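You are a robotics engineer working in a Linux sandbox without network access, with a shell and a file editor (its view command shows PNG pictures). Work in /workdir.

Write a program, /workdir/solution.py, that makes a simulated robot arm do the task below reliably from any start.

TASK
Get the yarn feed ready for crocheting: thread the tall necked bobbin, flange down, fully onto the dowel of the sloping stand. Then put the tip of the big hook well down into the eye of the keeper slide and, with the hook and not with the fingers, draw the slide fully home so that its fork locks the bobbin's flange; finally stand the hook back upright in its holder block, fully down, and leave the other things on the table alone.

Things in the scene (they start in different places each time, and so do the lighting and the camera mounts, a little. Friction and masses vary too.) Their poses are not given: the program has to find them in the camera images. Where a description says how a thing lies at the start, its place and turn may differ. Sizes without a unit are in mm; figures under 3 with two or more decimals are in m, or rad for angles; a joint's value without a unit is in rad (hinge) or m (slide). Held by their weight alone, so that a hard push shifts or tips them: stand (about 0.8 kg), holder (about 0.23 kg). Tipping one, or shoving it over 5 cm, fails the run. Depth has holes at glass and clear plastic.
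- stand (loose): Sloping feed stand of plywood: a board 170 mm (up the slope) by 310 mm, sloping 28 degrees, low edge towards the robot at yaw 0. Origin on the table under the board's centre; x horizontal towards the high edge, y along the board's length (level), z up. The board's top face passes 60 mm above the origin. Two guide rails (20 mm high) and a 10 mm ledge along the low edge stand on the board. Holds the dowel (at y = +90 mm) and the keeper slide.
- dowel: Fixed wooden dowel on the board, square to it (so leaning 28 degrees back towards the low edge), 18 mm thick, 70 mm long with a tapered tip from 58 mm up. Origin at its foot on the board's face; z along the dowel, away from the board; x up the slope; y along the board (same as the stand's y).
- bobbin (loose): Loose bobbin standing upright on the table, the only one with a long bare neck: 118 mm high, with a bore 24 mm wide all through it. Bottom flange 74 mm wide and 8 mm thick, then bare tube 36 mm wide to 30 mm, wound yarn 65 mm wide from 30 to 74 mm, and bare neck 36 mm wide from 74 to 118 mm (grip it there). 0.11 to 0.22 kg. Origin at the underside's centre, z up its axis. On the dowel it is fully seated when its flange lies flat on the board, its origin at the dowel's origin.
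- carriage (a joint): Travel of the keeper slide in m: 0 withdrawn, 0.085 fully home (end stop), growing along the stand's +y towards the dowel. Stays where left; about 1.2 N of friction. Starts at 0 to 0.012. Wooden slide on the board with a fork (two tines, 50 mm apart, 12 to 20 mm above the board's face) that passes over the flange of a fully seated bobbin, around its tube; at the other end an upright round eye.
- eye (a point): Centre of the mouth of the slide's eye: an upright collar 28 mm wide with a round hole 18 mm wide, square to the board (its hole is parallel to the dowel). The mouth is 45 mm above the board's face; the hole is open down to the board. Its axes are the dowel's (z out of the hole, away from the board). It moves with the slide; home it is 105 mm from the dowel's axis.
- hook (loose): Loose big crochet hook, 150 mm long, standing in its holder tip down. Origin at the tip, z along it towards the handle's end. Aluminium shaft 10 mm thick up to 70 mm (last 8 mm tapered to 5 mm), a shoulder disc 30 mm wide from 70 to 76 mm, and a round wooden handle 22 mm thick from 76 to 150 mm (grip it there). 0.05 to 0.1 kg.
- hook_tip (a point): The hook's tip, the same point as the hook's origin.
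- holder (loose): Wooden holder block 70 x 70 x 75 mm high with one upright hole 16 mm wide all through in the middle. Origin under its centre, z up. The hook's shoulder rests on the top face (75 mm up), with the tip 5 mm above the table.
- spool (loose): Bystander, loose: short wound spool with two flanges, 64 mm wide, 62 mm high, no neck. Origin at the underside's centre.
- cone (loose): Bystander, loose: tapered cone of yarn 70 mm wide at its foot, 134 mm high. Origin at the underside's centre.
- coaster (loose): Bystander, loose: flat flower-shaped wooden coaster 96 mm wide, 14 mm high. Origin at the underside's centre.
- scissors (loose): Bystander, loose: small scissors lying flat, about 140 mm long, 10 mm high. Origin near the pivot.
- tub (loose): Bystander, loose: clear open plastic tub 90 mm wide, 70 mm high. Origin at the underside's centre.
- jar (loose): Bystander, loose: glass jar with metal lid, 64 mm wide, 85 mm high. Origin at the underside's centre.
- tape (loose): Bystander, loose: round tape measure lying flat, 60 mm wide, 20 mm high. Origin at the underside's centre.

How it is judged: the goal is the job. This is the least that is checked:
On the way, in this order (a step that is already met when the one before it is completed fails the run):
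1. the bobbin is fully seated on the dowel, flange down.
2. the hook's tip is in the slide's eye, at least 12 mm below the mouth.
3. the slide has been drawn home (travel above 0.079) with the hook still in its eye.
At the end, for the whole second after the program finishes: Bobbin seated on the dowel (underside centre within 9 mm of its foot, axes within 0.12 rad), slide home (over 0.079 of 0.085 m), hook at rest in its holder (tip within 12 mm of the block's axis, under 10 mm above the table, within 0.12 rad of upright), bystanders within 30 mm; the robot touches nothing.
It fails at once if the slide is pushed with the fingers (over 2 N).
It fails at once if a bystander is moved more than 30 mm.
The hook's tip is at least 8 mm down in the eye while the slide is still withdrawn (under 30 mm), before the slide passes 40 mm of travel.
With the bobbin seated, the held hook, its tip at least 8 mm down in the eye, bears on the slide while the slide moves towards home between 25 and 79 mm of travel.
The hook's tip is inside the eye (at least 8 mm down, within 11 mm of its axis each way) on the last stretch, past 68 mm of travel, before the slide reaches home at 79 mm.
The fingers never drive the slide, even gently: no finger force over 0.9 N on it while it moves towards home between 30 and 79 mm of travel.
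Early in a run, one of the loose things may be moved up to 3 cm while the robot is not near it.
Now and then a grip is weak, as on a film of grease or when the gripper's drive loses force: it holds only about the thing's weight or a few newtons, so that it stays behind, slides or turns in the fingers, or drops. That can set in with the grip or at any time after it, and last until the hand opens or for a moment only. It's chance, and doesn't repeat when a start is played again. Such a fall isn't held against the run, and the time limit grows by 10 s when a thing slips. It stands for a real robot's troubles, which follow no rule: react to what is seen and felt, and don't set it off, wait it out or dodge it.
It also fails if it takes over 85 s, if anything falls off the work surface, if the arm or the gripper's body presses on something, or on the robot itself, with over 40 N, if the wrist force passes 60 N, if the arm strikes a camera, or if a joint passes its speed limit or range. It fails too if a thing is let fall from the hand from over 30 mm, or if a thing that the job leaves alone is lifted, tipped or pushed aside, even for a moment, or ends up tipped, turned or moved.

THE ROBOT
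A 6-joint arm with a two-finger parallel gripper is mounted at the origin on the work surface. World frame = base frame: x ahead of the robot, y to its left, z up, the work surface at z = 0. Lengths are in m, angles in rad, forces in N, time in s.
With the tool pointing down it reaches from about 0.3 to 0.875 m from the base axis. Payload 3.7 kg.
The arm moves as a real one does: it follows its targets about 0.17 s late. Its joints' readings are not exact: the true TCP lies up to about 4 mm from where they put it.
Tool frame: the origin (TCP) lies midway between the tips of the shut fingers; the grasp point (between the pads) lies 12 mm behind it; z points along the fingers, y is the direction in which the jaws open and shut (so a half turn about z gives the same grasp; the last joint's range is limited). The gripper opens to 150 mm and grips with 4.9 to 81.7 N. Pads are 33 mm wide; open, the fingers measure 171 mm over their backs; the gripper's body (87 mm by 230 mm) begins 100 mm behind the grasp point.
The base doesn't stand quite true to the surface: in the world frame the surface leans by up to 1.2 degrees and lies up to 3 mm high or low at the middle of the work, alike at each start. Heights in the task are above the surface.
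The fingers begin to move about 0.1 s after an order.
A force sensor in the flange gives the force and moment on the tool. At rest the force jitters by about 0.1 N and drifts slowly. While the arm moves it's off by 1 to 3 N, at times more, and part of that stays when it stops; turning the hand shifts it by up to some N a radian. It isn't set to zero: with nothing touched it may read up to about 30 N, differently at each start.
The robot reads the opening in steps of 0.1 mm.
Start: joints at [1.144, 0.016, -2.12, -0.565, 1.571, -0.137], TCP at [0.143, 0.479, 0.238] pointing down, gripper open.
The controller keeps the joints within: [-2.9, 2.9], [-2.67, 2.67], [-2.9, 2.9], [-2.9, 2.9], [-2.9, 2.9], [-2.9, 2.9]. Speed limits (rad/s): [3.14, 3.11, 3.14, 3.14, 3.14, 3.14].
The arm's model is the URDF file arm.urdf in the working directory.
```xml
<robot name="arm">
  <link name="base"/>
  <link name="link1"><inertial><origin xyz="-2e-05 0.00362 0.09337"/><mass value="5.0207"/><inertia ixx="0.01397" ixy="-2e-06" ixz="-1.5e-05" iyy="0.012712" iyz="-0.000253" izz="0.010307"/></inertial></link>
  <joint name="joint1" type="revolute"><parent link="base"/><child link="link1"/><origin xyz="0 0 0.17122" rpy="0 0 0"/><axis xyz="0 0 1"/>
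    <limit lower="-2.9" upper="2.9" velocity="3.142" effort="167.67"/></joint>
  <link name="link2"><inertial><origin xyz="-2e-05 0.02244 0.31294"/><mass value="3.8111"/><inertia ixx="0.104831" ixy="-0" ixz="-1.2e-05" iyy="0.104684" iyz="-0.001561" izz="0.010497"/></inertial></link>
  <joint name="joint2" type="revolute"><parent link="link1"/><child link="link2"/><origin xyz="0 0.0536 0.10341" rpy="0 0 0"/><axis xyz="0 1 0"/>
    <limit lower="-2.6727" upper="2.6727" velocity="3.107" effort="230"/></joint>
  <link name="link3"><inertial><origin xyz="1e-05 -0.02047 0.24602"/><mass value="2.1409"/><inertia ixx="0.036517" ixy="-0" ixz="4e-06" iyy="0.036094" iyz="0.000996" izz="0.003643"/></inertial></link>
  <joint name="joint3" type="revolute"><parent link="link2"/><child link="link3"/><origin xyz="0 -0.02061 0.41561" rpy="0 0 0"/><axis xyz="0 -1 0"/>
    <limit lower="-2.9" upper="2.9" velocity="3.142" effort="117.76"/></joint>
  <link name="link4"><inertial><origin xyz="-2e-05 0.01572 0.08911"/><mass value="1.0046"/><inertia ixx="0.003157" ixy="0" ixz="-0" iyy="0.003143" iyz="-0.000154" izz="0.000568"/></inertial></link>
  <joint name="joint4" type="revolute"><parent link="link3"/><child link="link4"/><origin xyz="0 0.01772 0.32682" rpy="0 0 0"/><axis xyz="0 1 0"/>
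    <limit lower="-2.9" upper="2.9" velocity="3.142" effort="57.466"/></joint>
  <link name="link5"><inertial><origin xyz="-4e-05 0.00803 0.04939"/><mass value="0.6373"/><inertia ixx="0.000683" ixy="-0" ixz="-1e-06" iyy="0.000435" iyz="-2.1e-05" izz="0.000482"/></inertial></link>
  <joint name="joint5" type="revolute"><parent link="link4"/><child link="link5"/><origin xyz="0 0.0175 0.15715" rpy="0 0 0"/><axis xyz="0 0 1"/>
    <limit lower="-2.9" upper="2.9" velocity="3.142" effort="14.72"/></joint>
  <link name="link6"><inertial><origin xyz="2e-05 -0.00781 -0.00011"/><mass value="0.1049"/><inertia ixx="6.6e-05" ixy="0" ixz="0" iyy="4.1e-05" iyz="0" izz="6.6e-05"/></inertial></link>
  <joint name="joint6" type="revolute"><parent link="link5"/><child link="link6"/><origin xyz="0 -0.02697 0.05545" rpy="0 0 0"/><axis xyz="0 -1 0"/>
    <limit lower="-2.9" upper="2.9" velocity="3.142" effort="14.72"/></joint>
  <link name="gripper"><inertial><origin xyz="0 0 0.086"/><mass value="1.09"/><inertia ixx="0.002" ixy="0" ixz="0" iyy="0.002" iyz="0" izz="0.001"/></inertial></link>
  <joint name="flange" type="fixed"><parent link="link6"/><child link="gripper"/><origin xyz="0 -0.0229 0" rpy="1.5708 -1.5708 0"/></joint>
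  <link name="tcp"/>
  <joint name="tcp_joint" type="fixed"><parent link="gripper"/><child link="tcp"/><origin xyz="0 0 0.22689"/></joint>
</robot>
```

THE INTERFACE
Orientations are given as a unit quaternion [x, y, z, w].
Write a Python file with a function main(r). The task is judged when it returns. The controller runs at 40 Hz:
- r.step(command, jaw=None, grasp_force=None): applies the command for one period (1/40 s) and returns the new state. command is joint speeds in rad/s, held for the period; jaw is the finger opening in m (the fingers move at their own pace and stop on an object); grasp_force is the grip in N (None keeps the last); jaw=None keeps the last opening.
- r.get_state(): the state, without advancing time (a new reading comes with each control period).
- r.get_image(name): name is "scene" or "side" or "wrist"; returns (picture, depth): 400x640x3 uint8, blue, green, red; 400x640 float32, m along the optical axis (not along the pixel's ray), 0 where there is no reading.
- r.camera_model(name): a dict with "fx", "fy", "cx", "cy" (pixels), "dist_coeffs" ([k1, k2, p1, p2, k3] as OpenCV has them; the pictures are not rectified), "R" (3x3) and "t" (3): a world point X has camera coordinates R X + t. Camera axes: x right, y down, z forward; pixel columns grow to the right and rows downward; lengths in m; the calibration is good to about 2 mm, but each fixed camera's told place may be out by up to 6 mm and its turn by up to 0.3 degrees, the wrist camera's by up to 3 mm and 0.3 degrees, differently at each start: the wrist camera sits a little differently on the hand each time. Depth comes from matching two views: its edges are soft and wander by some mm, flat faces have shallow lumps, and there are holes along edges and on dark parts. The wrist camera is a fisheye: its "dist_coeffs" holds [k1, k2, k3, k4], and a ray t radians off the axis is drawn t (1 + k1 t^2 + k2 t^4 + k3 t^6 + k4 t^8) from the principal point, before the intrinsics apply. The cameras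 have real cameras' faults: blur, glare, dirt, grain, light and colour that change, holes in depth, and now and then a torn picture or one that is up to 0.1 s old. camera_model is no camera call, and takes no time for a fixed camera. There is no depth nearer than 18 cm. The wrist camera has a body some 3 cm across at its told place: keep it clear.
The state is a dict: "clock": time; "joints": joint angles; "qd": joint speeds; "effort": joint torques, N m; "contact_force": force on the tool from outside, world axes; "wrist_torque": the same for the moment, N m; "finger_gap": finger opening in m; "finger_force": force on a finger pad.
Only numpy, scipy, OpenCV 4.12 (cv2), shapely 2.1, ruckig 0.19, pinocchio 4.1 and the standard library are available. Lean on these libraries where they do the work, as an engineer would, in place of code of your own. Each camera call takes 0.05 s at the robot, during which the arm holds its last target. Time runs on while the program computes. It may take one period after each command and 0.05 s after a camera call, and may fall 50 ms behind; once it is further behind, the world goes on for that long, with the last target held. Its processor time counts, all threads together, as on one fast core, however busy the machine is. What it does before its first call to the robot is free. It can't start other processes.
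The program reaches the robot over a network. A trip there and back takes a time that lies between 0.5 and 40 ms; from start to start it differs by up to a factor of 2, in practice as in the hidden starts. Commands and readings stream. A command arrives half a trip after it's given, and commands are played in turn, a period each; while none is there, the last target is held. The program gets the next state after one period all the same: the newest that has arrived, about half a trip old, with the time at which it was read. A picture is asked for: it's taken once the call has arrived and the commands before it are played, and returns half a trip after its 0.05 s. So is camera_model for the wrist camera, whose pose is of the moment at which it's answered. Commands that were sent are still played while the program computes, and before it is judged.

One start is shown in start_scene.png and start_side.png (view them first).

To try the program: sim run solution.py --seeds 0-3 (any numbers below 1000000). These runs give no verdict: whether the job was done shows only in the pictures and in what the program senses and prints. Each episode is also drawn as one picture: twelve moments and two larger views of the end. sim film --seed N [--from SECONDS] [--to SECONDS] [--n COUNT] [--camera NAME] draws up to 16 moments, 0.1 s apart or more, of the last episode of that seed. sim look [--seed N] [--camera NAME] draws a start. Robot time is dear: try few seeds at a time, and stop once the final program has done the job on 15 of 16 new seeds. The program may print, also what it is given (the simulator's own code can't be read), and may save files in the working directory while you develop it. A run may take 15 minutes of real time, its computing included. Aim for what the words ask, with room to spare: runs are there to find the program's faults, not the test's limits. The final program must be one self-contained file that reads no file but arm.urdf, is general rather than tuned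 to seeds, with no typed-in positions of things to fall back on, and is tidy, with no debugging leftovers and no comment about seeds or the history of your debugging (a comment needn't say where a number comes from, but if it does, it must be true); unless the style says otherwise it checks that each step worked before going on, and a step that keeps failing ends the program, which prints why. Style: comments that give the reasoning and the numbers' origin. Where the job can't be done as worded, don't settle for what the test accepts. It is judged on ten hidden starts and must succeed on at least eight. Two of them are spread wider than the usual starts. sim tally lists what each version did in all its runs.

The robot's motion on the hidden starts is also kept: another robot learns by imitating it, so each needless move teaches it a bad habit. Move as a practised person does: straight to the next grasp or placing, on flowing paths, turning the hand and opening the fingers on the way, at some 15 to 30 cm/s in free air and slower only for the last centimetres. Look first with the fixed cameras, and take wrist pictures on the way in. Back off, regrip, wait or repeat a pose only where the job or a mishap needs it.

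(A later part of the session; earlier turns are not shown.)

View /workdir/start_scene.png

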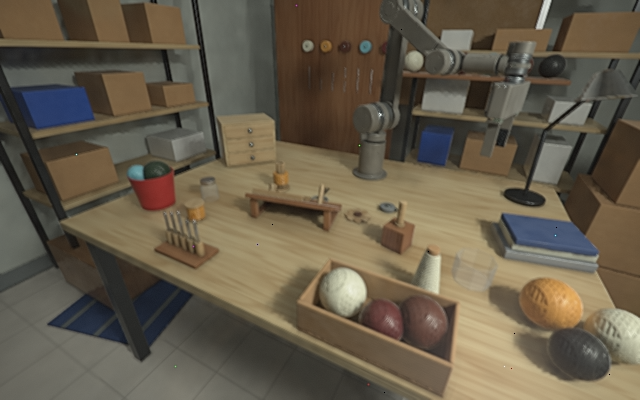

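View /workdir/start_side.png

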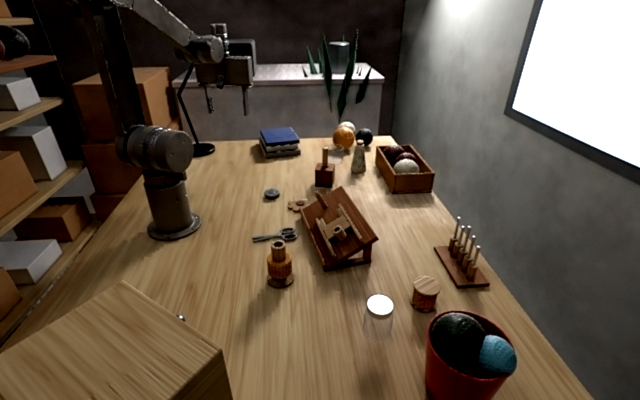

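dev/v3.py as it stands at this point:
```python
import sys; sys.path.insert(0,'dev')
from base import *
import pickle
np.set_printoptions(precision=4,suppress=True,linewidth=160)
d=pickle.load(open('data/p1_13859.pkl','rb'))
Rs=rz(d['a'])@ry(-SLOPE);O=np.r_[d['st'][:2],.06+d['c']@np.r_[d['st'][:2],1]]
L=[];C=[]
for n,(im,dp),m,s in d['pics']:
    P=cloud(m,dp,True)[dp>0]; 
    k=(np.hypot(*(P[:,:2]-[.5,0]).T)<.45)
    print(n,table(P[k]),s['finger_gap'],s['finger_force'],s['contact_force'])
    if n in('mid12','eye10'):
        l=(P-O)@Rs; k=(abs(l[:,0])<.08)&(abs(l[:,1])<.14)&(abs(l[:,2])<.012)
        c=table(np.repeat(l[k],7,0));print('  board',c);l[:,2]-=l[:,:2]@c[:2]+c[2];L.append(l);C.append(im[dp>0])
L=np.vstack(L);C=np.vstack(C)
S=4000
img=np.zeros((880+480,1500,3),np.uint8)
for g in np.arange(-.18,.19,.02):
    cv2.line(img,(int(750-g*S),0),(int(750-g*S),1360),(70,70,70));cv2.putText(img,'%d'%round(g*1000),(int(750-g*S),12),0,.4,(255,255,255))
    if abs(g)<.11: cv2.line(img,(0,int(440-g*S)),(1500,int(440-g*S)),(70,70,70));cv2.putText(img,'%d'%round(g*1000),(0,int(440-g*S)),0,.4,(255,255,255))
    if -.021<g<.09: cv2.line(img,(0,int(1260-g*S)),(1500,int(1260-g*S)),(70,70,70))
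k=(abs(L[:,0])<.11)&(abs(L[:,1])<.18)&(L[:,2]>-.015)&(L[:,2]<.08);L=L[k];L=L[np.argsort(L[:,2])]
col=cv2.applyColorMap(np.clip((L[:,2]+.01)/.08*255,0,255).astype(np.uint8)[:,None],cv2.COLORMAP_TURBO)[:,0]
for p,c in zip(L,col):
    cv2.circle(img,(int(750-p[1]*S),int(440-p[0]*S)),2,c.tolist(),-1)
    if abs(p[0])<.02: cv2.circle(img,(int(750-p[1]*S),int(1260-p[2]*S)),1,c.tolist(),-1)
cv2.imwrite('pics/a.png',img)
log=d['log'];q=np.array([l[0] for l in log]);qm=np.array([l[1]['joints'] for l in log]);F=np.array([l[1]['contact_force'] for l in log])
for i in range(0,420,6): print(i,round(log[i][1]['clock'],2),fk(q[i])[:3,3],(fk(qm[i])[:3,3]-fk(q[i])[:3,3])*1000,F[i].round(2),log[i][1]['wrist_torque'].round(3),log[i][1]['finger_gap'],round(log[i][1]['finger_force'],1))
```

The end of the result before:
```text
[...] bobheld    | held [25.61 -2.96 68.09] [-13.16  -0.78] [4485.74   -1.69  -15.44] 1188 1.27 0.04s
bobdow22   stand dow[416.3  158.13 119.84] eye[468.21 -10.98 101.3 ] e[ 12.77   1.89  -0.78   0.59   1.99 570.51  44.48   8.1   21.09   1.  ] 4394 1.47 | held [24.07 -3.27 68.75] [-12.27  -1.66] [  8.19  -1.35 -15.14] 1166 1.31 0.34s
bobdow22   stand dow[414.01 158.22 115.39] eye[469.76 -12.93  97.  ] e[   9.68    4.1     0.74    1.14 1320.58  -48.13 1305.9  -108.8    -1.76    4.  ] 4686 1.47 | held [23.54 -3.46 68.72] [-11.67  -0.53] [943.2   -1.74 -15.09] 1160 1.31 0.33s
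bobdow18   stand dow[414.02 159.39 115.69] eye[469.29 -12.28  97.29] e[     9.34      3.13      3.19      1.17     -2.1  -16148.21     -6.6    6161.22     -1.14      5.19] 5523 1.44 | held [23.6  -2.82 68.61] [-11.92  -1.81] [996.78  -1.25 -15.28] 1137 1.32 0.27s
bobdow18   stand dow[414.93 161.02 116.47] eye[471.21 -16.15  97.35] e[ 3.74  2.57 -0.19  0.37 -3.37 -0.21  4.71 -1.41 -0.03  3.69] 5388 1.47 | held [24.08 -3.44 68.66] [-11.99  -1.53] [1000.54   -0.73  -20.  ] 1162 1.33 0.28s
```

```bash
cd /workdir; cat > solution.py <<'E'
"""Thread the bobbin onto the dowel, lock it by drawing the slide with the hook, put the hook back.

The fixed cameras find things to within about a centimetre. The fits leave only 3 to 4 mm a side,
so every approach ends with one wrist picture that shows the held thing and its target together:
errors of the camera's mount and of the joint readings are then common to both and cancel.

Poses are 4x4 matrices; lengths are in m. Sizes come from the task's description unless a comment
says that they were measured.
"""
import time

import cv2
import numpy as np
import pinocchio as pin
import ruckig
from scipy import ndimage
from scipy.optimize import least_squares

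cv2.setNumThreads(1)  # all threads' time is charged, so more of them gain nothing
inv = np.linalg.inv
norm = np.linalg.norm

DT = 1 / 40
UP = np.array([0.0, 0.0, 1.0])
DOWN = np.diag([1.0, -1.0, -1.0])  # tool pointing down, wrist camera on the +x side
PAD = 0.012                        # grasp point behind the TCP
GRIP = 40.0                        # N; half the gripper's range, far above any load in this job

SLOPE = np.radians(28)
DOWEL_Y, DOWEL_TOP = 0.090, 0.070
STROKE = 0.085                     # the slide's full travel
EYE_Y = DOWEL_Y - 0.105 - STROKE   # the eye's axis when the slide is withdrawn
EYE_TOP = 0.045
EYE_PLAY = 0.004                   # 10 mm shaft in an 18 mm hole
HOLDER_TOP, HOOK_REST = 0.075, 0.005


class Mishap(Exception):
    """A step went wrong in a way that another try may mend."""


class Failure(Exception):
    """The job cannot go on."""


# ---------------------------------------------------------------------------------- geometry

def pose(R=None, p=(0, 0, 0)):
    T = np.eye(4)
    T[:3, 3] = p
    if R is not None:
        T[:3, :3] = R
    return T


def shift(x=0.0, y=0.0, z=0.0):
    return pose(p=(x, y, z))


def turn(x=0.0, y=0.0, z=0.0):
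    return pose(pin.exp3(np.array([x, y, z], float)))


def moved(T, offset):
    return pose(p=offset) @ T


def to_world(T, points):
    return points @ T[:3, :3].T + T[:3, 3]


def to_local(T, points):
    return (points - T[:3, 3]) @ T[:3, :3]


def swing(a, b):
    """Rotation vector of the shortest turn from direction a to direction b."""
    axis = np.cross(a, b)
    return axis * np.arctan2(norm(axis), a @ b) / max(norm(axis), 1e-12)


def wrap(angle):
    return (angle + np.pi) % (2 * np.pi) - np.pi


def azimuth(v):
    return np.arctan2(v[1], v[0])


def span(reach, step):
    return np.arange(-round(reach / step), round(reach / step) + 1) * step


def variations(T, xs, ys, yaws=(0.0,)):
    """Copies of T shifted in the horizontal and turned about the vertical through its origin."""
    turned = np.array([pose(turn(z=a)[:3, :3] @ T[:3, :3], T[:3, 3]) for a in yaws])
    poses = np.tile(turned, (len(xs), len(ys), 1, 1, 1))
    poses[..., 0, 3] += np.reshape(xs, (-1, 1, 1))
    poses[..., 1, 3] += np.reshape(ys, (1, -1, 1))
    return poses.reshape(-1, 4, 4)


BOARD = shift(z=0.060) @ turn(y=-SLOPE)  # middle of the board's face, in the stand's frame


# ------------------------------------------------------- shapes, as signed distance functions

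def prism(*extents):
    """Distance to the region in which each (coordinate, low, high) holds."""
    excess = [np.maximum(low - u, u - high) for u, low, high in extents]
    outside = np.sqrt(sum(np.maximum(e, 0) ** 2 for e in excess))
    return outside + np.minimum(np.maximum.reduce(excess), 0)


def turned_part(p, sections):
    """Distance to a body of revolution made of solid (radius, bottom, top) cylinders."""
    r, z = np.hypot(p[:, 0], p[:, 1]), p[:, 2]
    return np.minimum.reduce([prism((r, -1, radius), (z, low, high)) for radius, low, high in sections])


def bobbin_distance(p):
    body = turned_part(p, [(0.037, 0, 0.008), (0.018, 0, 0.118), (0.0325, 0.030, 0.074)])
    return np.maximum(body, 0.012 - np.hypot(p[:, 0], p[:, 1]))


def hook_distance(p):
    return turned_part(p, [(0.0035, 0, 0.02), (0.005, 0.006, 0.1), (0.015, 0.070, 0.076),
                           (0.011, 0.070, 0.150)])


def holder_distance(p):
    x, y, z = p.T
    block = prism((x, -0.035, 0.035), (y, -0.035, 0.035), (z, 0, HOLDER_TOP))
    return np.maximum(block, 0.008 - np.hypot(x, y))


def board_distance(p):
    """Board, ledge, rails and dowel. The plan of rails and ledge was measured with the wrist camera."""
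    x, y, z = p.T
    taper = 0.3 * np.maximum(z - 0.058, 0)
    return np.minimum.reduce([
        prism((x, -0.085, 0.085), (y, -0.155, 0.155), (z, -0.010, 0)),
        prism((x, -0.085, -0.075), (y, -0.155, 0.155), (z, -0.010, 0.010)),
        prism((abs(x), 0.039, 0.047), (y, -0.150, 0.040), (z, -0.010, 0.020)),
        prism((np.hypot(x, y - DOWEL_Y) + taper, -1, 0.009), (z, -0.010, DOWEL_TOP))])


def slide_distance(p):
    """Collar, plate and tines, about the eye's foot. Plate and tine lengths were measured."""
    x, y, z = p.T
    return np.minimum.reduce([
        prism((np.hypot(x, y), 0.009, 0.014), (z, 0, EYE_TOP)),
        prism((x, -0.038, 0.038), (y, 0.013, 0.073), (z, 0, 0.020)),
        prism((abs(x), 0.025, 0.038), (y, 0.050, 0.115), (z, 0.012, 0.020))])


def finger_distance(p, gap):
    x, y, z = p.T
    return prism((x, -0.0165, 0.0165), (abs(y), gap / 2, gap / 2 + 0.0105), (z, -0.12, 0))


def hand_distance(p, gap):
    """Fingers and body in the tool frame; the body's box is drawn on up to the wrist."""
    x, y, z = p.T
    body = prism((x, -0.0435, 0.0435), (y, -0.115, 0.115), (z, -0.30, -0.100 - PAD))
    camera = prism((x, 0, 0.095), (y, -0.04, 0.04), (z, -0.30, -0.185))
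    return np.minimum.reduce([finger_distance(p, gap), body, camera])


class Shape:
    """A distance function, with points and normals sampled on its surface."""

    def __init__(self, distance, low, high):
        self.distance = distance
        p = np.random.default_rng(0).uniform(np.array(low) - 0.002, np.array(high) + 0.002, (150000, 3))
        p = p[abs(distance(p)) < 0.001]
        normals = np.stack([distance(p + e) - distance(p - e) for e in np.eye(3) * 1e-4], 1) / 2e-4
        p -= normals * distance(p)[:, None]
        good = abs(norm(normals, axis=1) - 1) < 0.01
        self.points, self.normals = p[good][:3000].astype("f4"), normals[good][:3000].astype("f4")


class Thing:
    """What is believed about one thing: its pose, and the table as seen in the same picture."""

    def __init__(self, name, shape, grasp_height=None, grasp_width=None, length=None):
        self.name, self.shape = name, shape
        self.grasp_height, self.grasp_width, self.length = grasp_height, grasp_width, length
        self.pose = self.table = None


# Sampling surfaces is done here, before the robot's clock starts.
BOBBIN = Shape(bobbin_distance, (-0.037, -0.037, 0), (0.037, 0.037, 0.118))
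HOOK = Shape(hook_distance, (-0.015, -0.015, 0), (0.015, 0.015, 0.150))
HOLDER = Shape(holder_distance, (-0.035, -0.035, 0.005), (0.035, 0.035, HOLDER_TOP))
STAND = Shape(board_distance, (-0.085, -0.155, -0.004), (0.085, 0.155, DOWEL_TOP))
SLIDE = Shape(slide_distance, (-0.038, -0.014, 0.005), (0.038, 0.115, EYE_TOP))


# ------------------------------------------------------------------------------------ vision

class Lens:
    """A camera's rays, and a map onto an ideal pinhole picture, in which look-ups are cheap."""

    def __init__(self, model, fisheye):
        K = np.array([[model["fx"], 0, model["cx"]], [0, model["fy"], model["cy"]], [0, 0, 1]])
        dist, lib = np.array(model["dist_coeffs"], float), cv2.fisheye if fisheye else cv2
        pixels = np.dstack(np.meshgrid(np.arange(640.0), np.arange(400.0))).reshape(-1, 1, 2)
        xy = lib.undistortPoints(pixels, K, dist).reshape(400, 640, 2)
        self.rays = np.dstack([xy, np.ones((400, 640))]).astype("f4")
        self.focal, self.half = float(model["fx"]), 330
        ideal = np.array([[self.focal, 0, self.half], [0, self.focal, self.half], [0, 0, 1]])
        self.maps = lib.initUndistortRectifyMap(K, dist, np.eye(3), ideal, (2 * self.half + 1,) * 2,
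                                                cv2.CV_32FC1)
        self.pose = inv(pose(model["R"], model["t"]))


class View:
    """One depth picture, with the pose of the camera that took it."""

    def __init__(self, lens, depth, camera):
        self.lens, self.camera = lens, camera
        seen = (depth > 0) & (depth < 2.0)
        self.points = to_world(camera.astype("f4"), lens.rays[seen] * depth[seen][:, None])
        self.depth = cv2.remap(depth, *lens.maps, cv2.INTER_NEAREST)
        self.depth[[0, -1]] = self.depth[:, [0, -1]] = 0  # look-ups outside the picture land here

    def near(self, centre, radius):
        d = self.points[:, :2] - centre[:2].astype("f4")
        return self.points[d[:, 0] ** 2 + d[:, 1] ** 2 < radius ** 2]

    def agreement(self, shape, poses, tolerance, count):
        """Score from -1 to 1 for each pose, over the part of the surface that faces the camera.

        A point counts for the pose if the picture has a surface there, against it if the camera
        sees through it, and not at all if it is hidden or falls on a hole.
        """
        C = (inv(self.camera) @ poses).astype("f4")
        p = C[:, :3, :3] @ shape.points[:count].T + C[:, :3, 3:]
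        lean = -(p * (C[:, :3, :3] @ shape.normals[:count].T)).sum(1)
        z = np.maximum(p[:, 2], 0.01)
        facing = lean > 0.2 * z
        f, half = self.lens.focal, self.lens.half
        u, v = (np.clip(p[:, i] / z * f + half + 0.5, 0, 2 * half).astype(int) for i in (0, 1))
        depth = self.depth[v, u]
        miss = (depth / z - 1) * lean / tolerance
        vote = np.where(miss > 0, np.maximum(1 - miss ** 2, -1), np.maximum(1 - miss ** 2, 0))
        return (vote * (facing & (depth > 0))).sum(1) / np.maximum(facing.sum(1), 1)


def fit_table(points, table):
    """Refit the table's frame (z normal, origin under the base) to the points that lie near it."""
    points = points[::max(1, len(points) // 4000)].astype(float)
    for band in (0.025, 0.012, 0.006, 0.004, 0.003):
        near = points[abs(to_local(table, points)[:, 2]) < band]
        if len(near) < 200:
            break
        a, b, c = np.linalg.lstsq(np.c_[near[:, :2], np.ones(len(near))], near[:, 2], rcond=None)[0]
        table = shift(z=c) @ turn(x=b, y=-a)
    return table


class Fitter:
    """Finds shapes in views, calling pace() often so that the arm keeps moving meanwhile."""

    def __init__(self, pace):
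        self.pace = pace

    def search(self, views, shape, poses, tolerance, count=400):
        """The best of some candidate poses, and its score."""
        scores = []
        for i in range(0, len(poses), 250):
            scores.append(np.mean([v.agreement(shape, poses[i:i + 250], tolerance, count) for v in views], 0))
            self.pace()
        scores = np.concatenate(scores)
        return poses[scores.argmax()], scores.max()

    def refine(self, points, distance, T, slack, extra=(), noises=(0.002, 0.001)):
        """Robust least squares fit of a distance function, from a start within a few mm.

        slack holds how far the start is trusted along and about its own axes; extra holds further
        parameters of the distance function. Returns the pose and those parameters.
        """
        start, slack = T, np.array(slack)
        x = np.r_[np.zeros(6), extra]
        local = to_local(start, points).astype(float)

        def distances(x, p):
            return distance((p - x[:3]) @ pin.exp3(x[3:6]), *x[6:])

        def residuals(x, p, noise):
            self.pace()
            r = distances(x, p) / noise
            # Cauchy loss on the points (edges have stray readings), plain squares on the prior.
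            return np.r_[np.sign(r) * np.sqrt(np.log1p(r * r)), x[:6] / slack]

        for noise in noises:
            p = local[abs(distances(x, local)) < 3.5 * noise]
            # A broad base face would drown the small features that fix the position along it.
            parts = p[p[:, 2] > 0.004], p[p[:, 2] <= 0.004]
            p = np.vstack([part[::1 + len(part) // most] for part, most in zip(parts, (1200, 600))])
            if len(p) < 30:
                break
            scale = np.r_[[0.001] * 3, [0.015] * 3, [0.001] * len(extra)]
            x = least_squares(residuals, x, args=(p, noise), x_scale=scale, ftol=1e-3, max_nfev=10).x
        return start @ pose(pin.exp3(x[3:6]), x[:3]), x[6:]


class World:
    """The things of the job, the clutter round them, and the means to find them in pictures."""

    def __init__(self, pace):
        self.fit = Fitter(pace)
        # Both are gripped so that the pads' lowest corner stays well clear of yarn or shoulder.
        self.bobbin = Thing("bobbin", BOBBIN, 0.100, 0.036, 0.118)
        self.hook = Thing("hook", HOOK, 0.118, 0.022, 0.150)
        self.holder = Thing("holder", HOLDER)
        self.stand = Thing("stand", STAND)  # its pose is that of the board's face
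        self.things = [self.bobbin, self.hook, self.holder, self.stand]
        self.travel = 0.006
        self.table = self.clutter = None

    def seat(self):
        return self.stand.pose @ shift(y=DOWEL_Y)

    def eye(self):
        return self.stand.pose @ shift(y=EYE_Y + self.travel)

    def obstacles(self, without):
        parts = [to_world(t.pose, t.shape.points[:1500 if t is self.stand else 300])
                 for t in self.things if t is not without]
        return np.vstack(parts + [self.clutter, to_world(self.eye(), SLIDE.points[:300])])

    def level(self, views):
        """Shift each fixed view onto their common table plane; return the points above it."""
        def workspace(p):
            reach = np.hypot(p[:, 0], p[:, 1])
            return p[(reach > 0.25) & (reach < 0.95) & (p[:, 0] > 0.1) & (p[:, 2] < 0.22)]

        tables = [fit_table(workspace(v.points), np.eye(4)) for v in views]
        if self.table is None:
            self.table = pin.exp6(np.mean([pin.log6(t).vector for t in tables], 0)).homogeneous
        for view, table in zip(views, tables):
            change = self.table @ inv(table)
            view.camera, view.points = change @ view.camera, to_world(change, view.points)
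        points = workspace(np.vstack([v.points for v in views]))
        return points[to_local(self.table, points)[:, 2] > 0.012]

    def survey(self, views):
        """Find everything in the fixed cameras' pictures."""
        points = self.level(views)
        local = to_local(self.table, points)
        for thing in self.things:
            thing.table = self.table

        # The board is the only 28 degree plane: vote over its yaw, offset and place along itself.
        low, best = local[local[:, 2] < 0.105][::2], (0,)
        for yaw in np.radians(span(75, 3)):
            p = low @ (turn(z=yaw) @ BOARD)[:3, :3]
            votes, zs, ys = np.histogram2d(p[:, 2], p[:, 1], (150, 160), ((-0.45, 0), (-0.8, 0.8)))
            votes = ndimage.uniform_filter(np.sqrt(votes), (3, 31))
            i, j = np.unravel_index(votes.argmax(), votes.shape)
            best = max(best, (votes[i, j], yaw, zs[i] + 0.0015, ys[j] + 0.005))
        _, yaw, offset, y = best
        x = (BOARD[2, 3] * np.cos(SLOPE) - offset) / np.sin(SLOPE)
        guess = self.table @ turn(z=yaw) @ shift(x, y) @ BOARD
        grid = variations(guess, span(0.02, 0.005), span(0.02, 0.005), span(0.04, 0.02))
        self.stand.pose, stand_score = self.fit.search(views, STAND, grid, 0.006)

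        # Bobbin and hook both reach above 10 cm; try their shapes at everything else that does.
        tall = local[(local[:, 2] > 0.1) & (board_distance(to_local(self.stand.pose, points)) > 0.03)]
        count, xs, ys = np.histogram2d(tall[:, 0], tall[:, 1], (250, 500), ((0, 1), (-1, 1)))
        count = ndimage.gaussian_filter(count, 2.5)
        peaks = np.argwhere((count == ndimage.maximum_filter(count, 15)) & (count > 0.08))
        spots = [self.table @ shift(xs[i] + 0.002, ys[j] + 0.002) for i, j in peaks]
        if not spots:
            raise Mishap("nothing stands on the table")
        near = span(0.016, 0.004)
        grid = np.vstack([variations(s, near, near) for s in spots])
        self.bobbin.pose, bobbin_score = self.fit.search(views, BOBBIN, grid, 0.007, 250)
        near = span(0.008, 0.008)
        grid = np.vstack([variations(s, near, near, np.radians(np.arange(0, 90, 15))) for s in spots])
        self.holder.pose, holder_score = self.fit.search(views, HOLDER, grid, 0.007, 250)
        self.hook.pose = self.holder.pose @ shift(z=HOOK_REST)
        print("DBG survey", stand_score, bobbin_score, holder_score, len(spots))
        if min(stand_score, bobbin_score, holder_score) < 0.2:
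            raise Mishap("stand, bobbin and holder were not all found")

        # What is left is clutter: one point per 1 cm cell that holds more than a stray reading.
        cells, counts = np.unique(np.round(self.unexplained(points, 0.015) / 0.01), axis=0, return_counts=True)
        self.clutter = cells[counts > 2] * 0.01

    def unexplained(self, points, margin, without=None):
        """The points that belong to none of the job's things."""
        p = to_local(self.stand.pose @ inv(BOARD), points)
        under_board = (abs(p[:, 0]) < 0.09) & (abs(p[:, 1]) < 0.165) & (to_local(self.stand.pose, points)[:, 2] < 0)
        points = points[~under_board & (slide_distance(to_local(self.eye(), points)) > margin)]
        for thing in self.things:
            if thing is not without:
                points = points[thing.shape.distance(to_local(thing.pose, points)) > margin]
        return points

    def relocate(self, view, thing, reach, yaws=(0.0,)):
        """Search round a thing's last pose, on the table as this wrist picture has it."""
        table = fit_table(view.near(thing.pose[:3, 3], 0.25), thing.table)
        T = table @ inv(thing.table) @ thing.pose
        count = 800 if thing is self.stand else 300
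        T, _ = self.fit.search([view], thing.shape, variations(T, span(reach, 0.007), span(reach, 0.007)), 0.006, count)
        near = span(0.005, 0.0025)
        T, _ = self.fit.search([view], thing.shape, variations(T, near, near, yaws), 0.004, count)
        return T, table

    def accept(self, view, thing, T, table, least):
        score = view.agreement(thing.shape, T[None], 0.003, 1000)[0]
        print("DBG  see", thing.name, round(score, 2), ((T - thing.pose)[:3, 3] * 1000).round(1))
        if score < least:
            raise Mishap(f"the {thing.name} is not seen where it should be")
        thing.pose, thing.table = T, table

    def see_stand(self, view, reach):
        T, table = self.relocate(view, self.stand, reach, span(0.06, 0.03))
        points = view.near(T[:3, 3], 0.2)
        points = points[to_local(T, points)[:, 2] > -0.008]
        travels = np.arange(0, STROKE + 0.002, 0.0025)
        eye, _ = self.fit.search([view], SLIDE, np.array([T @ shift(y=EYE_Y + t) for t in travels]), 0.005)

        def distance(p, eye_y):
            return np.minimum(board_distance(p), slide_distance(p - (0, eye_y, 0)))

        T, (eye_y,) = self.fit.refine(points, distance, T, [0.01] * 3 + [0.05] * 3, [(inv(T) @ eye)[1, 3]])
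        self.accept(view, self.stand, T, table, 0.25)
        self.travel = eye_y - EYE_Y
        print("DBG  travel", round(self.travel * 1000, 1))

    def see_holder(self, view, reach):
        T, table = self.relocate(view, self.holder, reach, span(0.4, 0.1))
        T, _ = self.fit.refine(view.near(T[:3, 3], 0.06), holder_distance, T,
                               [0.01, 0.01, 0.002, 0.001, 0.001, 0.2])
        self.accept(view, self.holder, T, table, 0.3)

    def see_loose(self, view, thing, reach):
        """Refit the bobbin or the hook where it rests."""
        T, table = self.relocate(view, thing, reach)
        points = view.near(to_world(T, UP * thing.length / 2), 0.09)
        points = points[to_local(table, points)[:, 2] > 0.003]
        points = points[holder_distance(to_local(self.holder.pose, points)) > 0.002]
        T, _ = self.fit.refine(points, thing.shape.distance, T, [0.01] * 3 + [0.01, 0.01, 1e-4])
        self.accept(view, thing, T, table, 0.15)

    def see_held(self, view, thing, hand, held, gap):
        """The pose of a thing in the hand's frame, from the earlier belief held."""
        T = hand @ held
        if view.agreement(thing.shape, T[None], 0.005, 500)[0] < 0.35:
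            # Between flat pads it can only turn about the jaws' axis and slide across them.
            pads = shift(z=-PAD)
            grid = [hand @ pads @ turn(y=a) @ inv(pads) @ held for a in np.radians(span(60, 4))]
            slides = [pose(p=held[:3, :3].T @ (x, 0, 0) + (0, 0, z)) for x in span(0.01, 0.005) for z in span(0.035, 0.005)]
            T, _ = self.fit.search([view], thing.shape, (np.array(grid)[:, None] @ slides).reshape(-1, 4, 4), 0.005, 200)
        points = view.near(to_world(T, UP * thing.length / 2), 0.09)
        points = points[finger_distance(to_local(hand, points), gap) > 0.0005]
        T, _ = self.fit.refine(points, thing.shape.distance, T, [0.01] * 3 + [0.01, 0.05, 1e-4])
        score = view.agreement(thing.shape, T[None], 0.003, 1000)[0]
        d = inv(hand @ held) @ T
        print("DBG  held", thing.name, round(score, 2), (d[:3, 3] * 1000).round(1), np.degrees(d[:2, 2]).round(1))
        if score < 0.15:
            raise Mishap(f"the {thing.name} is not seen in the hand")
        return inv(hand) @ T


# ------------------------------------------------------------------------------------ motion

MODEL = pin.buildModelFromUrdf("arm.urdf")
DATA = MODEL.createData()
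TCP = MODEL.getFrameId("tcp")


def forward(q):
    pin.framesForwardKinematics(MODEL, DATA, q)
    return DATA.oMf[TCP].homogeneous


def solve(T, q, rounds):
    """Damped Newton steps from q towards the tool pose T."""
    for _ in range(rounds):
        now = forward(q)
        error = np.r_[T[:3, 3] - now[:3, 3], pin.log3(T[:3, :3] @ now[:3, :3].T)]
        J = pin.computeFrameJacobian(MODEL, DATA, q, TCP, pin.LOCAL_WORLD_ALIGNED)
        step = np.linalg.solve(J.T @ J + 1e-5 * np.eye(6), J.T @ error)
        q = q + step / max(1.0, abs(step).max() / 0.5)
    return q


def coordinates(T):
    """Position, tilt and yaw of the hand. Straight lines in these never tilt it more than their
    ends do, and with the yaw kept within half a turn of the azimuth they never wind up joint 6."""
    tilt = swing(-UP, T[:3, 2])
    bearing = azimuth(T[:3, 3])
    yaw = azimuth(pin.exp3(-tilt) @ T[:3, 0])
    return np.r_[T[:3, 3], tilt[:2], bearing + wrap(yaw - bearing)]


def hand_pose(c):
    return pose(pin.exp3(np.array([c[3], c[4], 0])) @ pin.exp3(UP * c[5]) @ DOWN, c[:3])


def reachable(T):
    """Whether the arm can take this pose with room to spare, elbow up as it starts."""
    bearing = azimuth(T[:3, 3])
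    q = solve(T, np.array([bearing, 0.3, -1.8, -0.5, np.pi / 2, bearing - coordinates(T)[5]]), 12)
    if norm(forward(q) - T) > 1e-3:
        return False
    # Folded to near its limit the elbow brings joint 4 onto the shoulder; stretched, it is singular.
    return (-2.72 < q[2] < -0.45 and 0.4 < q[4] < np.pi - 0.4 and abs(q).max() < 2.75
            and min(DATA.oMi[j].translation[2] for j in (4, 6)) > 0.2)


class Stroke:
    """A jerk-limited straight move by delta. Strokes add up, so overlapping ones round corners."""

    def __init__(self, delta, speed, start):
        self.delta, self.start = delta, start
        length = max(norm(delta[:3]), 0.2 * norm(delta[3:]), 1e-4)  # 1 rad counts as 0.2 m
        move = ruckig.InputParameter(1)
        move.target_position = [1.0]
        move.max_velocity, move.max_acceleration, move.max_jerk = [speed / length], [0.8 / length], [4.0 / length]
        self.profile = ruckig.Trajectory(1)
        ruckig.Ruckig(1).calculate(move, self.profile)
        self.end = start + self.profile.duration

    def at(self, t):
        return self.delta * self.profile.at_time(min(max(t - self.start, 0), self.profile.duration))[0][0]


class Arm:
    """Plays strokes on the robot, and takes its pictures."""

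    def __init__(self, robot):
        self.robot = robot
        self.state = robot.get_state()
        self.history = [self.state]
        self.q = np.array(self.state["joints"])
        self.origin, self.strokes, self.t = coordinates(forward(self.q)), [], 0.0
        self.jaw, self.watch = self.state["finger_gap"], None
        self.lenses = {n: Lens(robot.camera_model(n), n == "wrist") for n in ("scene", "side", "wrist")}
        self.mount = inv(forward(self.q)) @ self.lenses["wrist"].pose
        self.last_step = time.process_time()

    def at(self, t, more=()):
        return self.origin + sum(s.at(t) for s in [*self.strokes, *more])

    def goal(self):
        return hand_pose(self.at(np.inf))

    def hand(self):
        return forward(np.array(self.state["joints"]))

    def remaining(self):
        return max([s.end - self.t for s in self.strokes], default=0.0)

    def force(self, samples):
        return np.mean([s["contact_force"] for s in self.history[-samples:]], 0)

    def move(self, T, speed):
        self.strokes.append(Stroke(coordinates(T) - self.at(np.inf), speed, self.t))

    def step(self):
        # Slow the path's clock where a joint would pass 2.2 rad/s (the limits are 3.1).
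        q = solve(hand_pose(self.at(self.t + DT)), self.q, 2)
        share = min(1.0, 2.2 * DT / max(abs(q - self.q).max(), 1e-9))
        self.t += share * DT
        speeds = share * (q - self.q) / DT
        self.q = self.q + speeds * DT
        self.origin = self.origin + sum(s.delta for s in self.strokes if s.end <= self.t)
        self.strokes = [s for s in self.strokes if s.end > self.t]
        self.state = self.robot.step(speeds, jaw=self.jaw, grasp_force=GRIP)
        self.history.append(self.state)
        self.last_step = time.process_time()
        if self.watch:
            self.watch()

    def pace(self):
        """Send the next command if computing has used up most of a period."""
        if self.strokes and time.process_time() - self.last_step > 0.7 * DT:
            self.step()

    def wait(self, seconds, until=lambda: False):
        """Carry on for a time; True if until() cut it short."""
        end = self.t + seconds
        while self.t < end - 1e-9:
            self.step()
            if until():
                return True
        return False

    def run(self, lead=0.0, until=lambda: False):
        """Carry on until the strokes have only lead seconds left (negative: wait out the lag)."""
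        return self.wait(self.remaining() - lead, until)

    def halt(self):
        """Stop at once: the target runs 0.17 s ahead, so it is called back to where the arm is."""
        self.origin, self.strokes = coordinates(self.hand()), []

    def fixed_views(self):
        return [View(self.lenses[n], self.robot.get_image(n)[1], self.lenses[n].pose) for n in ("scene", "side")]

    def wrist_view(self):
        """A wrist picture and the hand's pose when it was taken, 0.05 s before it came back."""
        depth = self.robot.get_image("wrist")[1]
        self.state = self.robot.get_state()
        self.history.append(self.state)
        self.last_step = time.process_time()
        clocks, joints = zip(*[(s["clock"], s["joints"]) for s in self.history[-8:]])
        hand = forward(np.array([np.interp(clocks[-1] - 0.05, clocks, q) for q in np.transpose(joints)]))
        return View(self.lenses["wrist"], depth, hand @ self.mount), hand


# --------------------------------------------------------------------------------------- job

FAST = 0.28    # m/s in free air
BRISK = 0.16   # m/s along a thing's axis with nothing to hit
CAREFUL = 0.07  # m/s while one part slides into another
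LOOKING = 0.05  # m/s during a wrist picture


class Job:
    def __init__(self, robot):
        self.arm = Arm(robot)
        self.world = World(self.arm.pace)
        self.load = self.held = None  # the thing in the hand, and its pose in the hand's frame

    # ---- free moves

    def clearance(self, hand, obstacles):
        p = to_local(hand, obstacles)
        p = p[(p * p).sum(1) < 0.25 ** 2]
        if not len(p):
            return np.inf
        room = hand_distance(p, self.arm.jaw if self.load is None else self.load.grasp_width).min()
        if self.load is not None:
            room = min(room, self.load.shape.distance(to_local(self.held, p)).min())
        return room

    def travel(self, goal):
        """Set off for goal along the lowest arc that keeps 3 cm from everything."""
        arm = self.arm
        obstacles = self.world.obstacles(without=self.load)
        start, end = arm.at(np.inf), coordinates(goal)
        needed = min(0.03, self.clearance(goal, obstacles) - 0.003)
        best = None
        for level in min(start[2], end[2]) + np.arange(0, 0.2, 0.025):
            rise, fall = max(level - start[2], 0), max(level - end[2], 0)
            lift = np.r_[UP, 0, 0, 0]
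            up = Stroke(lift * rise, 0.8 * FAST, arm.t)
            across = Stroke(end - start + lift * (fall - rise), FAST, arm.t + 0.35 * (up.end - arm.t) * (rise > 0))
            down = Stroke(-lift * fall, 0.8 * FAST, 0)
            down = Stroke(-lift * fall, 0.8 * FAST, max(across.end - 0.8 * down.end, arm.t))
            strokes = [up, across, down]
            # At first the hand is still next to what it leaves: there it need only not get nearer.
            rooms = np.array([self.clearance(hand_pose(arm.at(t, strokes)), obstacles)
                              for t in np.linspace(arm.t, down.end, 20)])
            margin = (rooms - np.minimum(needed, np.maximum.accumulate(rooms) - 0.001)).min()
            if best is None or margin > best[0]:
                best = margin, strokes, level
            if margin >= 0:
                break
        print("DBG travel", round(best[0], 4), round(start[2], 3), round(best[2], 3), round(end[2], 3))
        arm.strokes += best[1]

    def close_in(self, aim, look):
        """Travel to a gate, taking a wrist picture over the last 3 cm and steering by it.

        aim() gives the gate and the direction back from it as now believed; look(view, hand)
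        updates the belief. The picture is taken once all motion is along that direction, so a
        late picture errs only in depth.
        """
        arm = self.arm
        gate, back = aim()
        self.travel(moved(gate, 0.03 * back))
        arm.run(lead=0.2)
        arm.move(gate, LOOKING)
        arm.wait(0.4)
        for attempt in range(3):
            try:
                look(*arm.wrist_view())
            except Mishap:
                if attempt == 2:
                    raise
                arm.run(lead=-0.2)
                continue
            gate, back = aim()
            correction = norm(np.cross(gate[:3, 3] - arm.goal()[:3, 3], back))
            print("DBG correction", round(correction * 1000, 1), round(arm.remaining(), 2), "t", arm.state["clock"])
            arm.move(gate, BRISK)
            if correction < 0.02:
                break
            arm.run(lead=-0.25)  # the thing has been moved: look again from straight above it
        arm.run(lead=0.3)

    def press(self, goal, speed, limit):
        """Move to goal unless resisted with more than limit N; return the distance left."""
        arm = self.arm
        way = goal[:3, 3] - arm.goal()[:3, 3]
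        way /= norm(way)
        zero = arm.force(10)
        arm.move(goal, speed)
        if arm.run(lead=-0.15, until=lambda: (zero - arm.force(2)) @ way > limit):
            arm.halt()
        left = (goal[:3, 3] - arm.hand()[:3, 3]) @ way
        print("DBG press left", round(left * 1000, 1), (arm.force(2) - zero).round(1), "t", arm.state["clock"])
        return left

    # ---- taking and leaving things

    @staticmethod
    def grasp_in(thing, lean):
        """The hand in a thing's frame, leaning from its axis towards its +x side."""
        return shift(z=thing.grasp_height) @ turn(y=lean) @ pose(DOWN) @ shift(z=PAD)

    def plan_grasp(self, thing, target):
        """Choose the hand's lean from the thing's axis and the side from which it comes.

        Square to the board the hand would fold the arm onto its shoulder at a near stand. Gripped
        at a lean of 20 degrees, the thing meets the board with the hand almost upright, and its
        lower end is in plain sight of the wrist camera.
        """
        obstacles = self.world.obstacles(without=thing)
        heading = (azimuth(thing.pose[:3, 3]) + azimuth(target[:3, 0])) / 2
        facing = azimuth(thing.pose[:3, :3].T @ (np.cos(heading), np.sin(heading), 0))
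        best = None
        for roll in np.radians([0, 20, -20, 40, -40, 60, -60, 90, -90]):
            for lean in np.radians([20, 28, 12, 36]):
                grasp = self.grasp_in(thing, lean)
                hand = thing.pose @ turn(z=facing + roll) @ grasp
                poses = [hand, moved(hand, 0.14 * UP), target @ grasp, target @ shift(z=0.11) @ grasp]
                if all(map(reachable, poses)):
                    room = self.clearance(hand, obstacles)
                    if best is None or room > best[0]:
                        best = room, facing + roll, lean
                    if room > 0.02:
                        return best[1:]
        if best is None or best[0] < 0.002:
            raise Failure(f"there is no way to grasp the {thing.name}")
        return best[1:]

    def watch_grip(self):
        if self.arm.state["finger_gap"] < self.load.grasp_width - 0.006:
            raise Mishap(f"the {self.load.name} slipped out of the fingers")

    def pick(self, thing, target, see):
        arm = self.arm
        arm.jaw = thing.grasp_width + 0.04
        roll, lean = self.plan_grasp(thing, target)
        side = (thing.pose @ turn(z=roll))[:3, 0]
        grasp = self.grasp_in(thing, lean)
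        print("DBG pick", thing.name, np.degrees([azimuth(side), lean]).round(), thing.pose[:3, 3].round(3))

        def hand():
            return thing.pose @ turn(z=azimuth(thing.pose[:3, :3].T @ side)) @ grasp

        # At the gate the fingertips are 1 cm above the thing, which may have been moved.
        above = thing.length - thing.grasp_height + 0.028
        self.close_in(lambda: (moved(hand(), above * thing.pose[:3, 2]), thing.pose[:3, 2]), see)
        arm.move(hand(), BRISK)
        arm.run(lead=0.05)
        arm.jaw = 0.0  # the fingers take longer to arrive than the lagging arm
        arm.wait(1.2, until=lambda: arm.state["finger_force"] > 0.8 * GRIP)
        print("DBG grip", arm.state["finger_gap"], arm.state["finger_force"], "t", arm.state["clock"])
        if abs(arm.state["finger_gap"] - thing.grasp_width) > 0.004:
            raise Mishap(f"the fingers did not close on the {thing.name}")
        self.load, self.held, arm.watch = thing, inv(grasp), self.watch_grip

    def withdraw(self, direction, engaged):
        """Back straight out by engaged, and run on 3 cm, into which the next move blends."""
        arm = self.arm
        start = arm.goal()
        arm.move(moved(start, (engaged + 0.03) * direction), BRISK)
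        arm.run(until=lambda: (arm.at(arm.t)[:3] - start[:3, 3]) @ direction > engaged)

    def release(self):
        arm, thing = self.arm, self.load
        thing.pose = arm.hand() @ self.held
        self.load = arm.watch = None
        arm.jaw = thing.grasp_width + 0.04
        arm.wait(1.0, until=lambda: arm.state["finger_gap"] > thing.grasp_width + 0.008)

    def insert(self, socket, mouth, depth, see):
        """Bring the held thing's origin down the z axis of socket(), through height mouth to depth.

        Returns how far short of depth it stopped.
        """
        arm = self.arm
        side = socket()[:3, 0]

        def hand(height):
            T = socket()
            return T @ turn(z=azimuth(T[:3, :3].T @ side)) @ shift(z=height) @ inv(self.held)

        def look(view, seen_from):
            self.held = self.world.see_held(view, self.load, seen_from, self.held, arm.state["finger_gap"])
            see(view)

        self.close_in(lambda: (hand(mouth + 0.015), socket()[:3, 2]), look)
        return self.press(hand(depth), CAREFUL, 5.0)

    # ---- the three steps

    def thread_bobbin(self):
        arm, world = self.arm, self.world
        bobbin = world.bobbin
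        self.pick(bobbin, world.seat(), lambda view, _: world.see_loose(view, bobbin, 0.042))
        self.withdraw(bobbin.pose[:3, 2], 0.01)
        if self.insert(world.seat, DOWEL_TOP, -0.0005, lambda view: world.see_stand(view, 0.042)) > 0.005:
            raise Mishap("the bobbin stuck on the dowel")
        self.release()
        bobbin.table = world.stand.table
        view, _ = arm.wrist_view()
        self.withdraw(world.seat()[:3, 2], 0.03)
        world.see_loose(view, bobbin, 0.007)
        print("DBG seated", ((inv(world.seat()) @ bobbin.pose)[:3, 2:] * 1000).round(1).T.tolist())

    def draw_slide(self):
        arm, world = self.arm, self.world
        hook = world.hook

        def see_hook(view, _):
            world.see_holder(view, 0.042)
            hook.pose, hook.table = world.holder.pose @ shift(z=HOOK_REST), world.holder.table
            world.see_loose(view, hook, 0.0)

        self.pick(hook, world.eye(), see_hook)
        self.rest_side = (arm.hand() @ self.held)[:3, 0]
        self.withdraw(hook.pose[:3, 2], HOLDER_TOP)
        depth = 0.026
        if self.insert(world.eye, EYE_TOP, EYE_TOP - depth, lambda view: world.see_stand(view, 0.021)) > 0.008:
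            raise Mishap("the hook stuck on the eye")
        along = world.stand.pose[:3, 1]
        self.press(moved(arm.goal(), along * (STROKE - world.travel + EYE_PLAY + 0.001)), 0.09, 4.5)
        view, hand = arm.wrist_view()
        arm.move(moved(arm.goal(), -along * EYE_PLAY), CAREFUL)
        world.see_stand(view, 0.007)
        self.held = world.see_held(view, hook, hand, self.held, arm.state["finger_gap"])
        if world.travel < STROKE - 0.003:
            raise Mishap("the slide is not home")
        self.withdraw(world.eye()[:3, 2], depth + 0.005)

    def stow_hook(self):
        arm, world = self.arm, self.world

        def socket():
            T = world.holder.pose
            return T @ turn(z=azimuth(T[:3, :3].T @ self.rest_side))

        if self.insert(socket, HOLDER_TOP, HOOK_REST - 0.0005, lambda view: world.see_holder(view, 0.014)) > 0.005:
            raise Mishap("the hook stuck in the holder")
        self.release()
        world.hook.table = world.holder.table
        self.withdraw(world.holder.pose[:3, 2], 0.05)
        arm.run(lead=-0.15)
        view, _ = arm.wrist_view()
        world.see_holder(view, 0.007)
        world.see_loose(view, world.hook, 0.007)
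        print("DBG stowed", ((inv(world.holder.pose) @ world.hook.pose)[:3, 2:] * 1000).round(1).T.tolist())

    def run(self):
        self.world.survey(self.arm.fixed_views())
        self.thread_bobbin()
        self.draw_slide()
        self.stow_hook()


def main(r):
    try:
        Job(r).run()
        print("Done: bobbin seated, slide home, hook back in its holder.")
    except (Failure, Mishap) as failure:
        print(f"Stopped: {failure}.")
E
cat > dev/rec.py <<'E'

# ---- development recorder
import pickle as _pk, os as _os
_main = main
class _Rec:
    def __init__(s, r): s.r=r; s.log=[]; s.pics=[]; s.models={}; s.fn='data/run_%d.pkl'%(time.time()*10%1e7); print('file',s.fn)
    def step(s,c,jaw=None,grasp_force=None):
        st=s.r.step(c,jaw=jaw,grasp_force=grasp_force); s.log.append((np.array(c),jaw,st)); return st
    def get_state(s): return s.r.get_state()
    def camera_model(s,n): s.models[n]=s.r.camera_model(n); return s.models[n]
    def get_image(s,n):
        im=s.r.get_image(n); s.pics.append((n,im,s.r.get_state(),len(s.log))); return im
def main(r):
    np.set_printoptions(suppress=True,legacy='1.25')
    R=_Rec(r)
    try: _main(R)
    finally: _pk.dump(dict(log=R.log,pics=R.pics,models=R.models),open(R.fn,'wb'))
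E
cat > dev/go.sh <<'E'
#!/bin/bash
cd /workdir; cat solution.py dev/rec.py $2 > dev/_run.py; sim run dev/_run.py --seeds $1
E
chmod +x dev/go.sh
cat > dev/t2.py <<'E'
import sys; sys.path.insert(0,'.')
from solution import *
import pickle,glob
np.set_printoptions(precision=3,suppress=True,linewidth=170,legacy='1.25')
for f in sorted(glob.glob('data/p0_*')):
    d=pickle.load(open(f,'rb'));t=time.process_time()
    L={n:Lens(d[n]['model'],n=='wrist') for n in('scene','side','wrist')};t1=time.process_time()
    w=World(lambda:0);w.survey([View(L[n],d[n]['ims'][0][1],L[n].pose) for n in('scene','side')])
    print([t.pose[:3,3] for t in w.things],len(w.clutter),t1-t,time.process_time()-t1)
d=pickle.load(open('data/p1_13859.pkl','rb'));f=d['fixed']
L.update({n:Lens(f[n]['model'],False) for n in('scene','side')})
import copy
w0=World(lambda:0);w0.survey([View(L[n],f[n]['ims'][0][1],L[n].pose) for n in('scene','side')])
rng=np.random.default_rng(0)
for n,(im,dp),m,s in d['pics']:
    w=copy.deepcopy(w0);H=forward(s['joints']);t=time.process_time();v=View(L['wrist'],dp,inv(pose(m['R'],m['t'])));print(n)
    for th in w.things: th.pose[:2,3]+=rng.uniform(-.02,.02,2)
    try:
        if 'eye' in n or 'dow' in n or 'mid' in n: w.see_stand(v,.042);print('     ',w.seat()[:3,3]*1e3,w.eye()[:3,3]*1e3)
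        if n[:3]=='hol' or n in('hookheld','hookhol'): w.see_holder(v,.042);print('     ',w.holder.pose[:3,3]*1e3)
        if n[:3]=='hol': w.hook.pose,w.hook.table=w.holder.pose@shift(z=.005),w.holder.table;w.see_loose(v,w.hook,0);print('     ',w.hook.pose[:3,3]*1e3)
        if n in('bob','bob2','bob3'): w.see_loose(v,w.bobbin,.042);print('     ',w.bobbin.pose[:3,3]*1e3)
        if s['finger_force']>1:
            th=w.hook if n[:4]=='hook' else w.bobbin
            print('     ',w.see_held(v,th,H,inv(Job.grasp_in(th,.384)),s['finger_gap'])[:3,3]*1e3)
    except Mishap as e: print('MISHAP',e)
    print('      time',round(time.process_time()-t,3))
E
OMP_NUM_THREADS=1 python3 dev/t2.py
```

```text
DBG survey 0.28727222950518977 0.27953760516070697 0.45231920982891827 13
[array([ 0.546, -0.338, -0.002]), array([0.494, 0.374, 0.002]), array([ 0.494,  0.374, -0.003]), array([ 0.505, -0.102,  0.058])] 2982 0.10901050999999995 0.14951204000000007
DBG survey 0.18155431184476334 0.28366127723790774 0.38655571785147336 12
Traceback (most recent call last):
  File "/workdir/dev/t2.py", line 8, in <module>
    w=World(lambda:0);w.survey([View(L[n],d[n]['ims'][0][1],L[n].pose) for n in('scene','side')])
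                      ~~~~~~~~^^^^^^^^^^^^^^^^^^^^^^^^^^^^^^^^^^^^^^^^^^^^^^^^^^^^^^^^^^^^^^^^^^^
  File "/workdir/solution.py", line 387, in survey
    raise Mishap("stand, bobbin and holder were not all found")
solution.Mishap: stand, bobbin and holder were not all found
```

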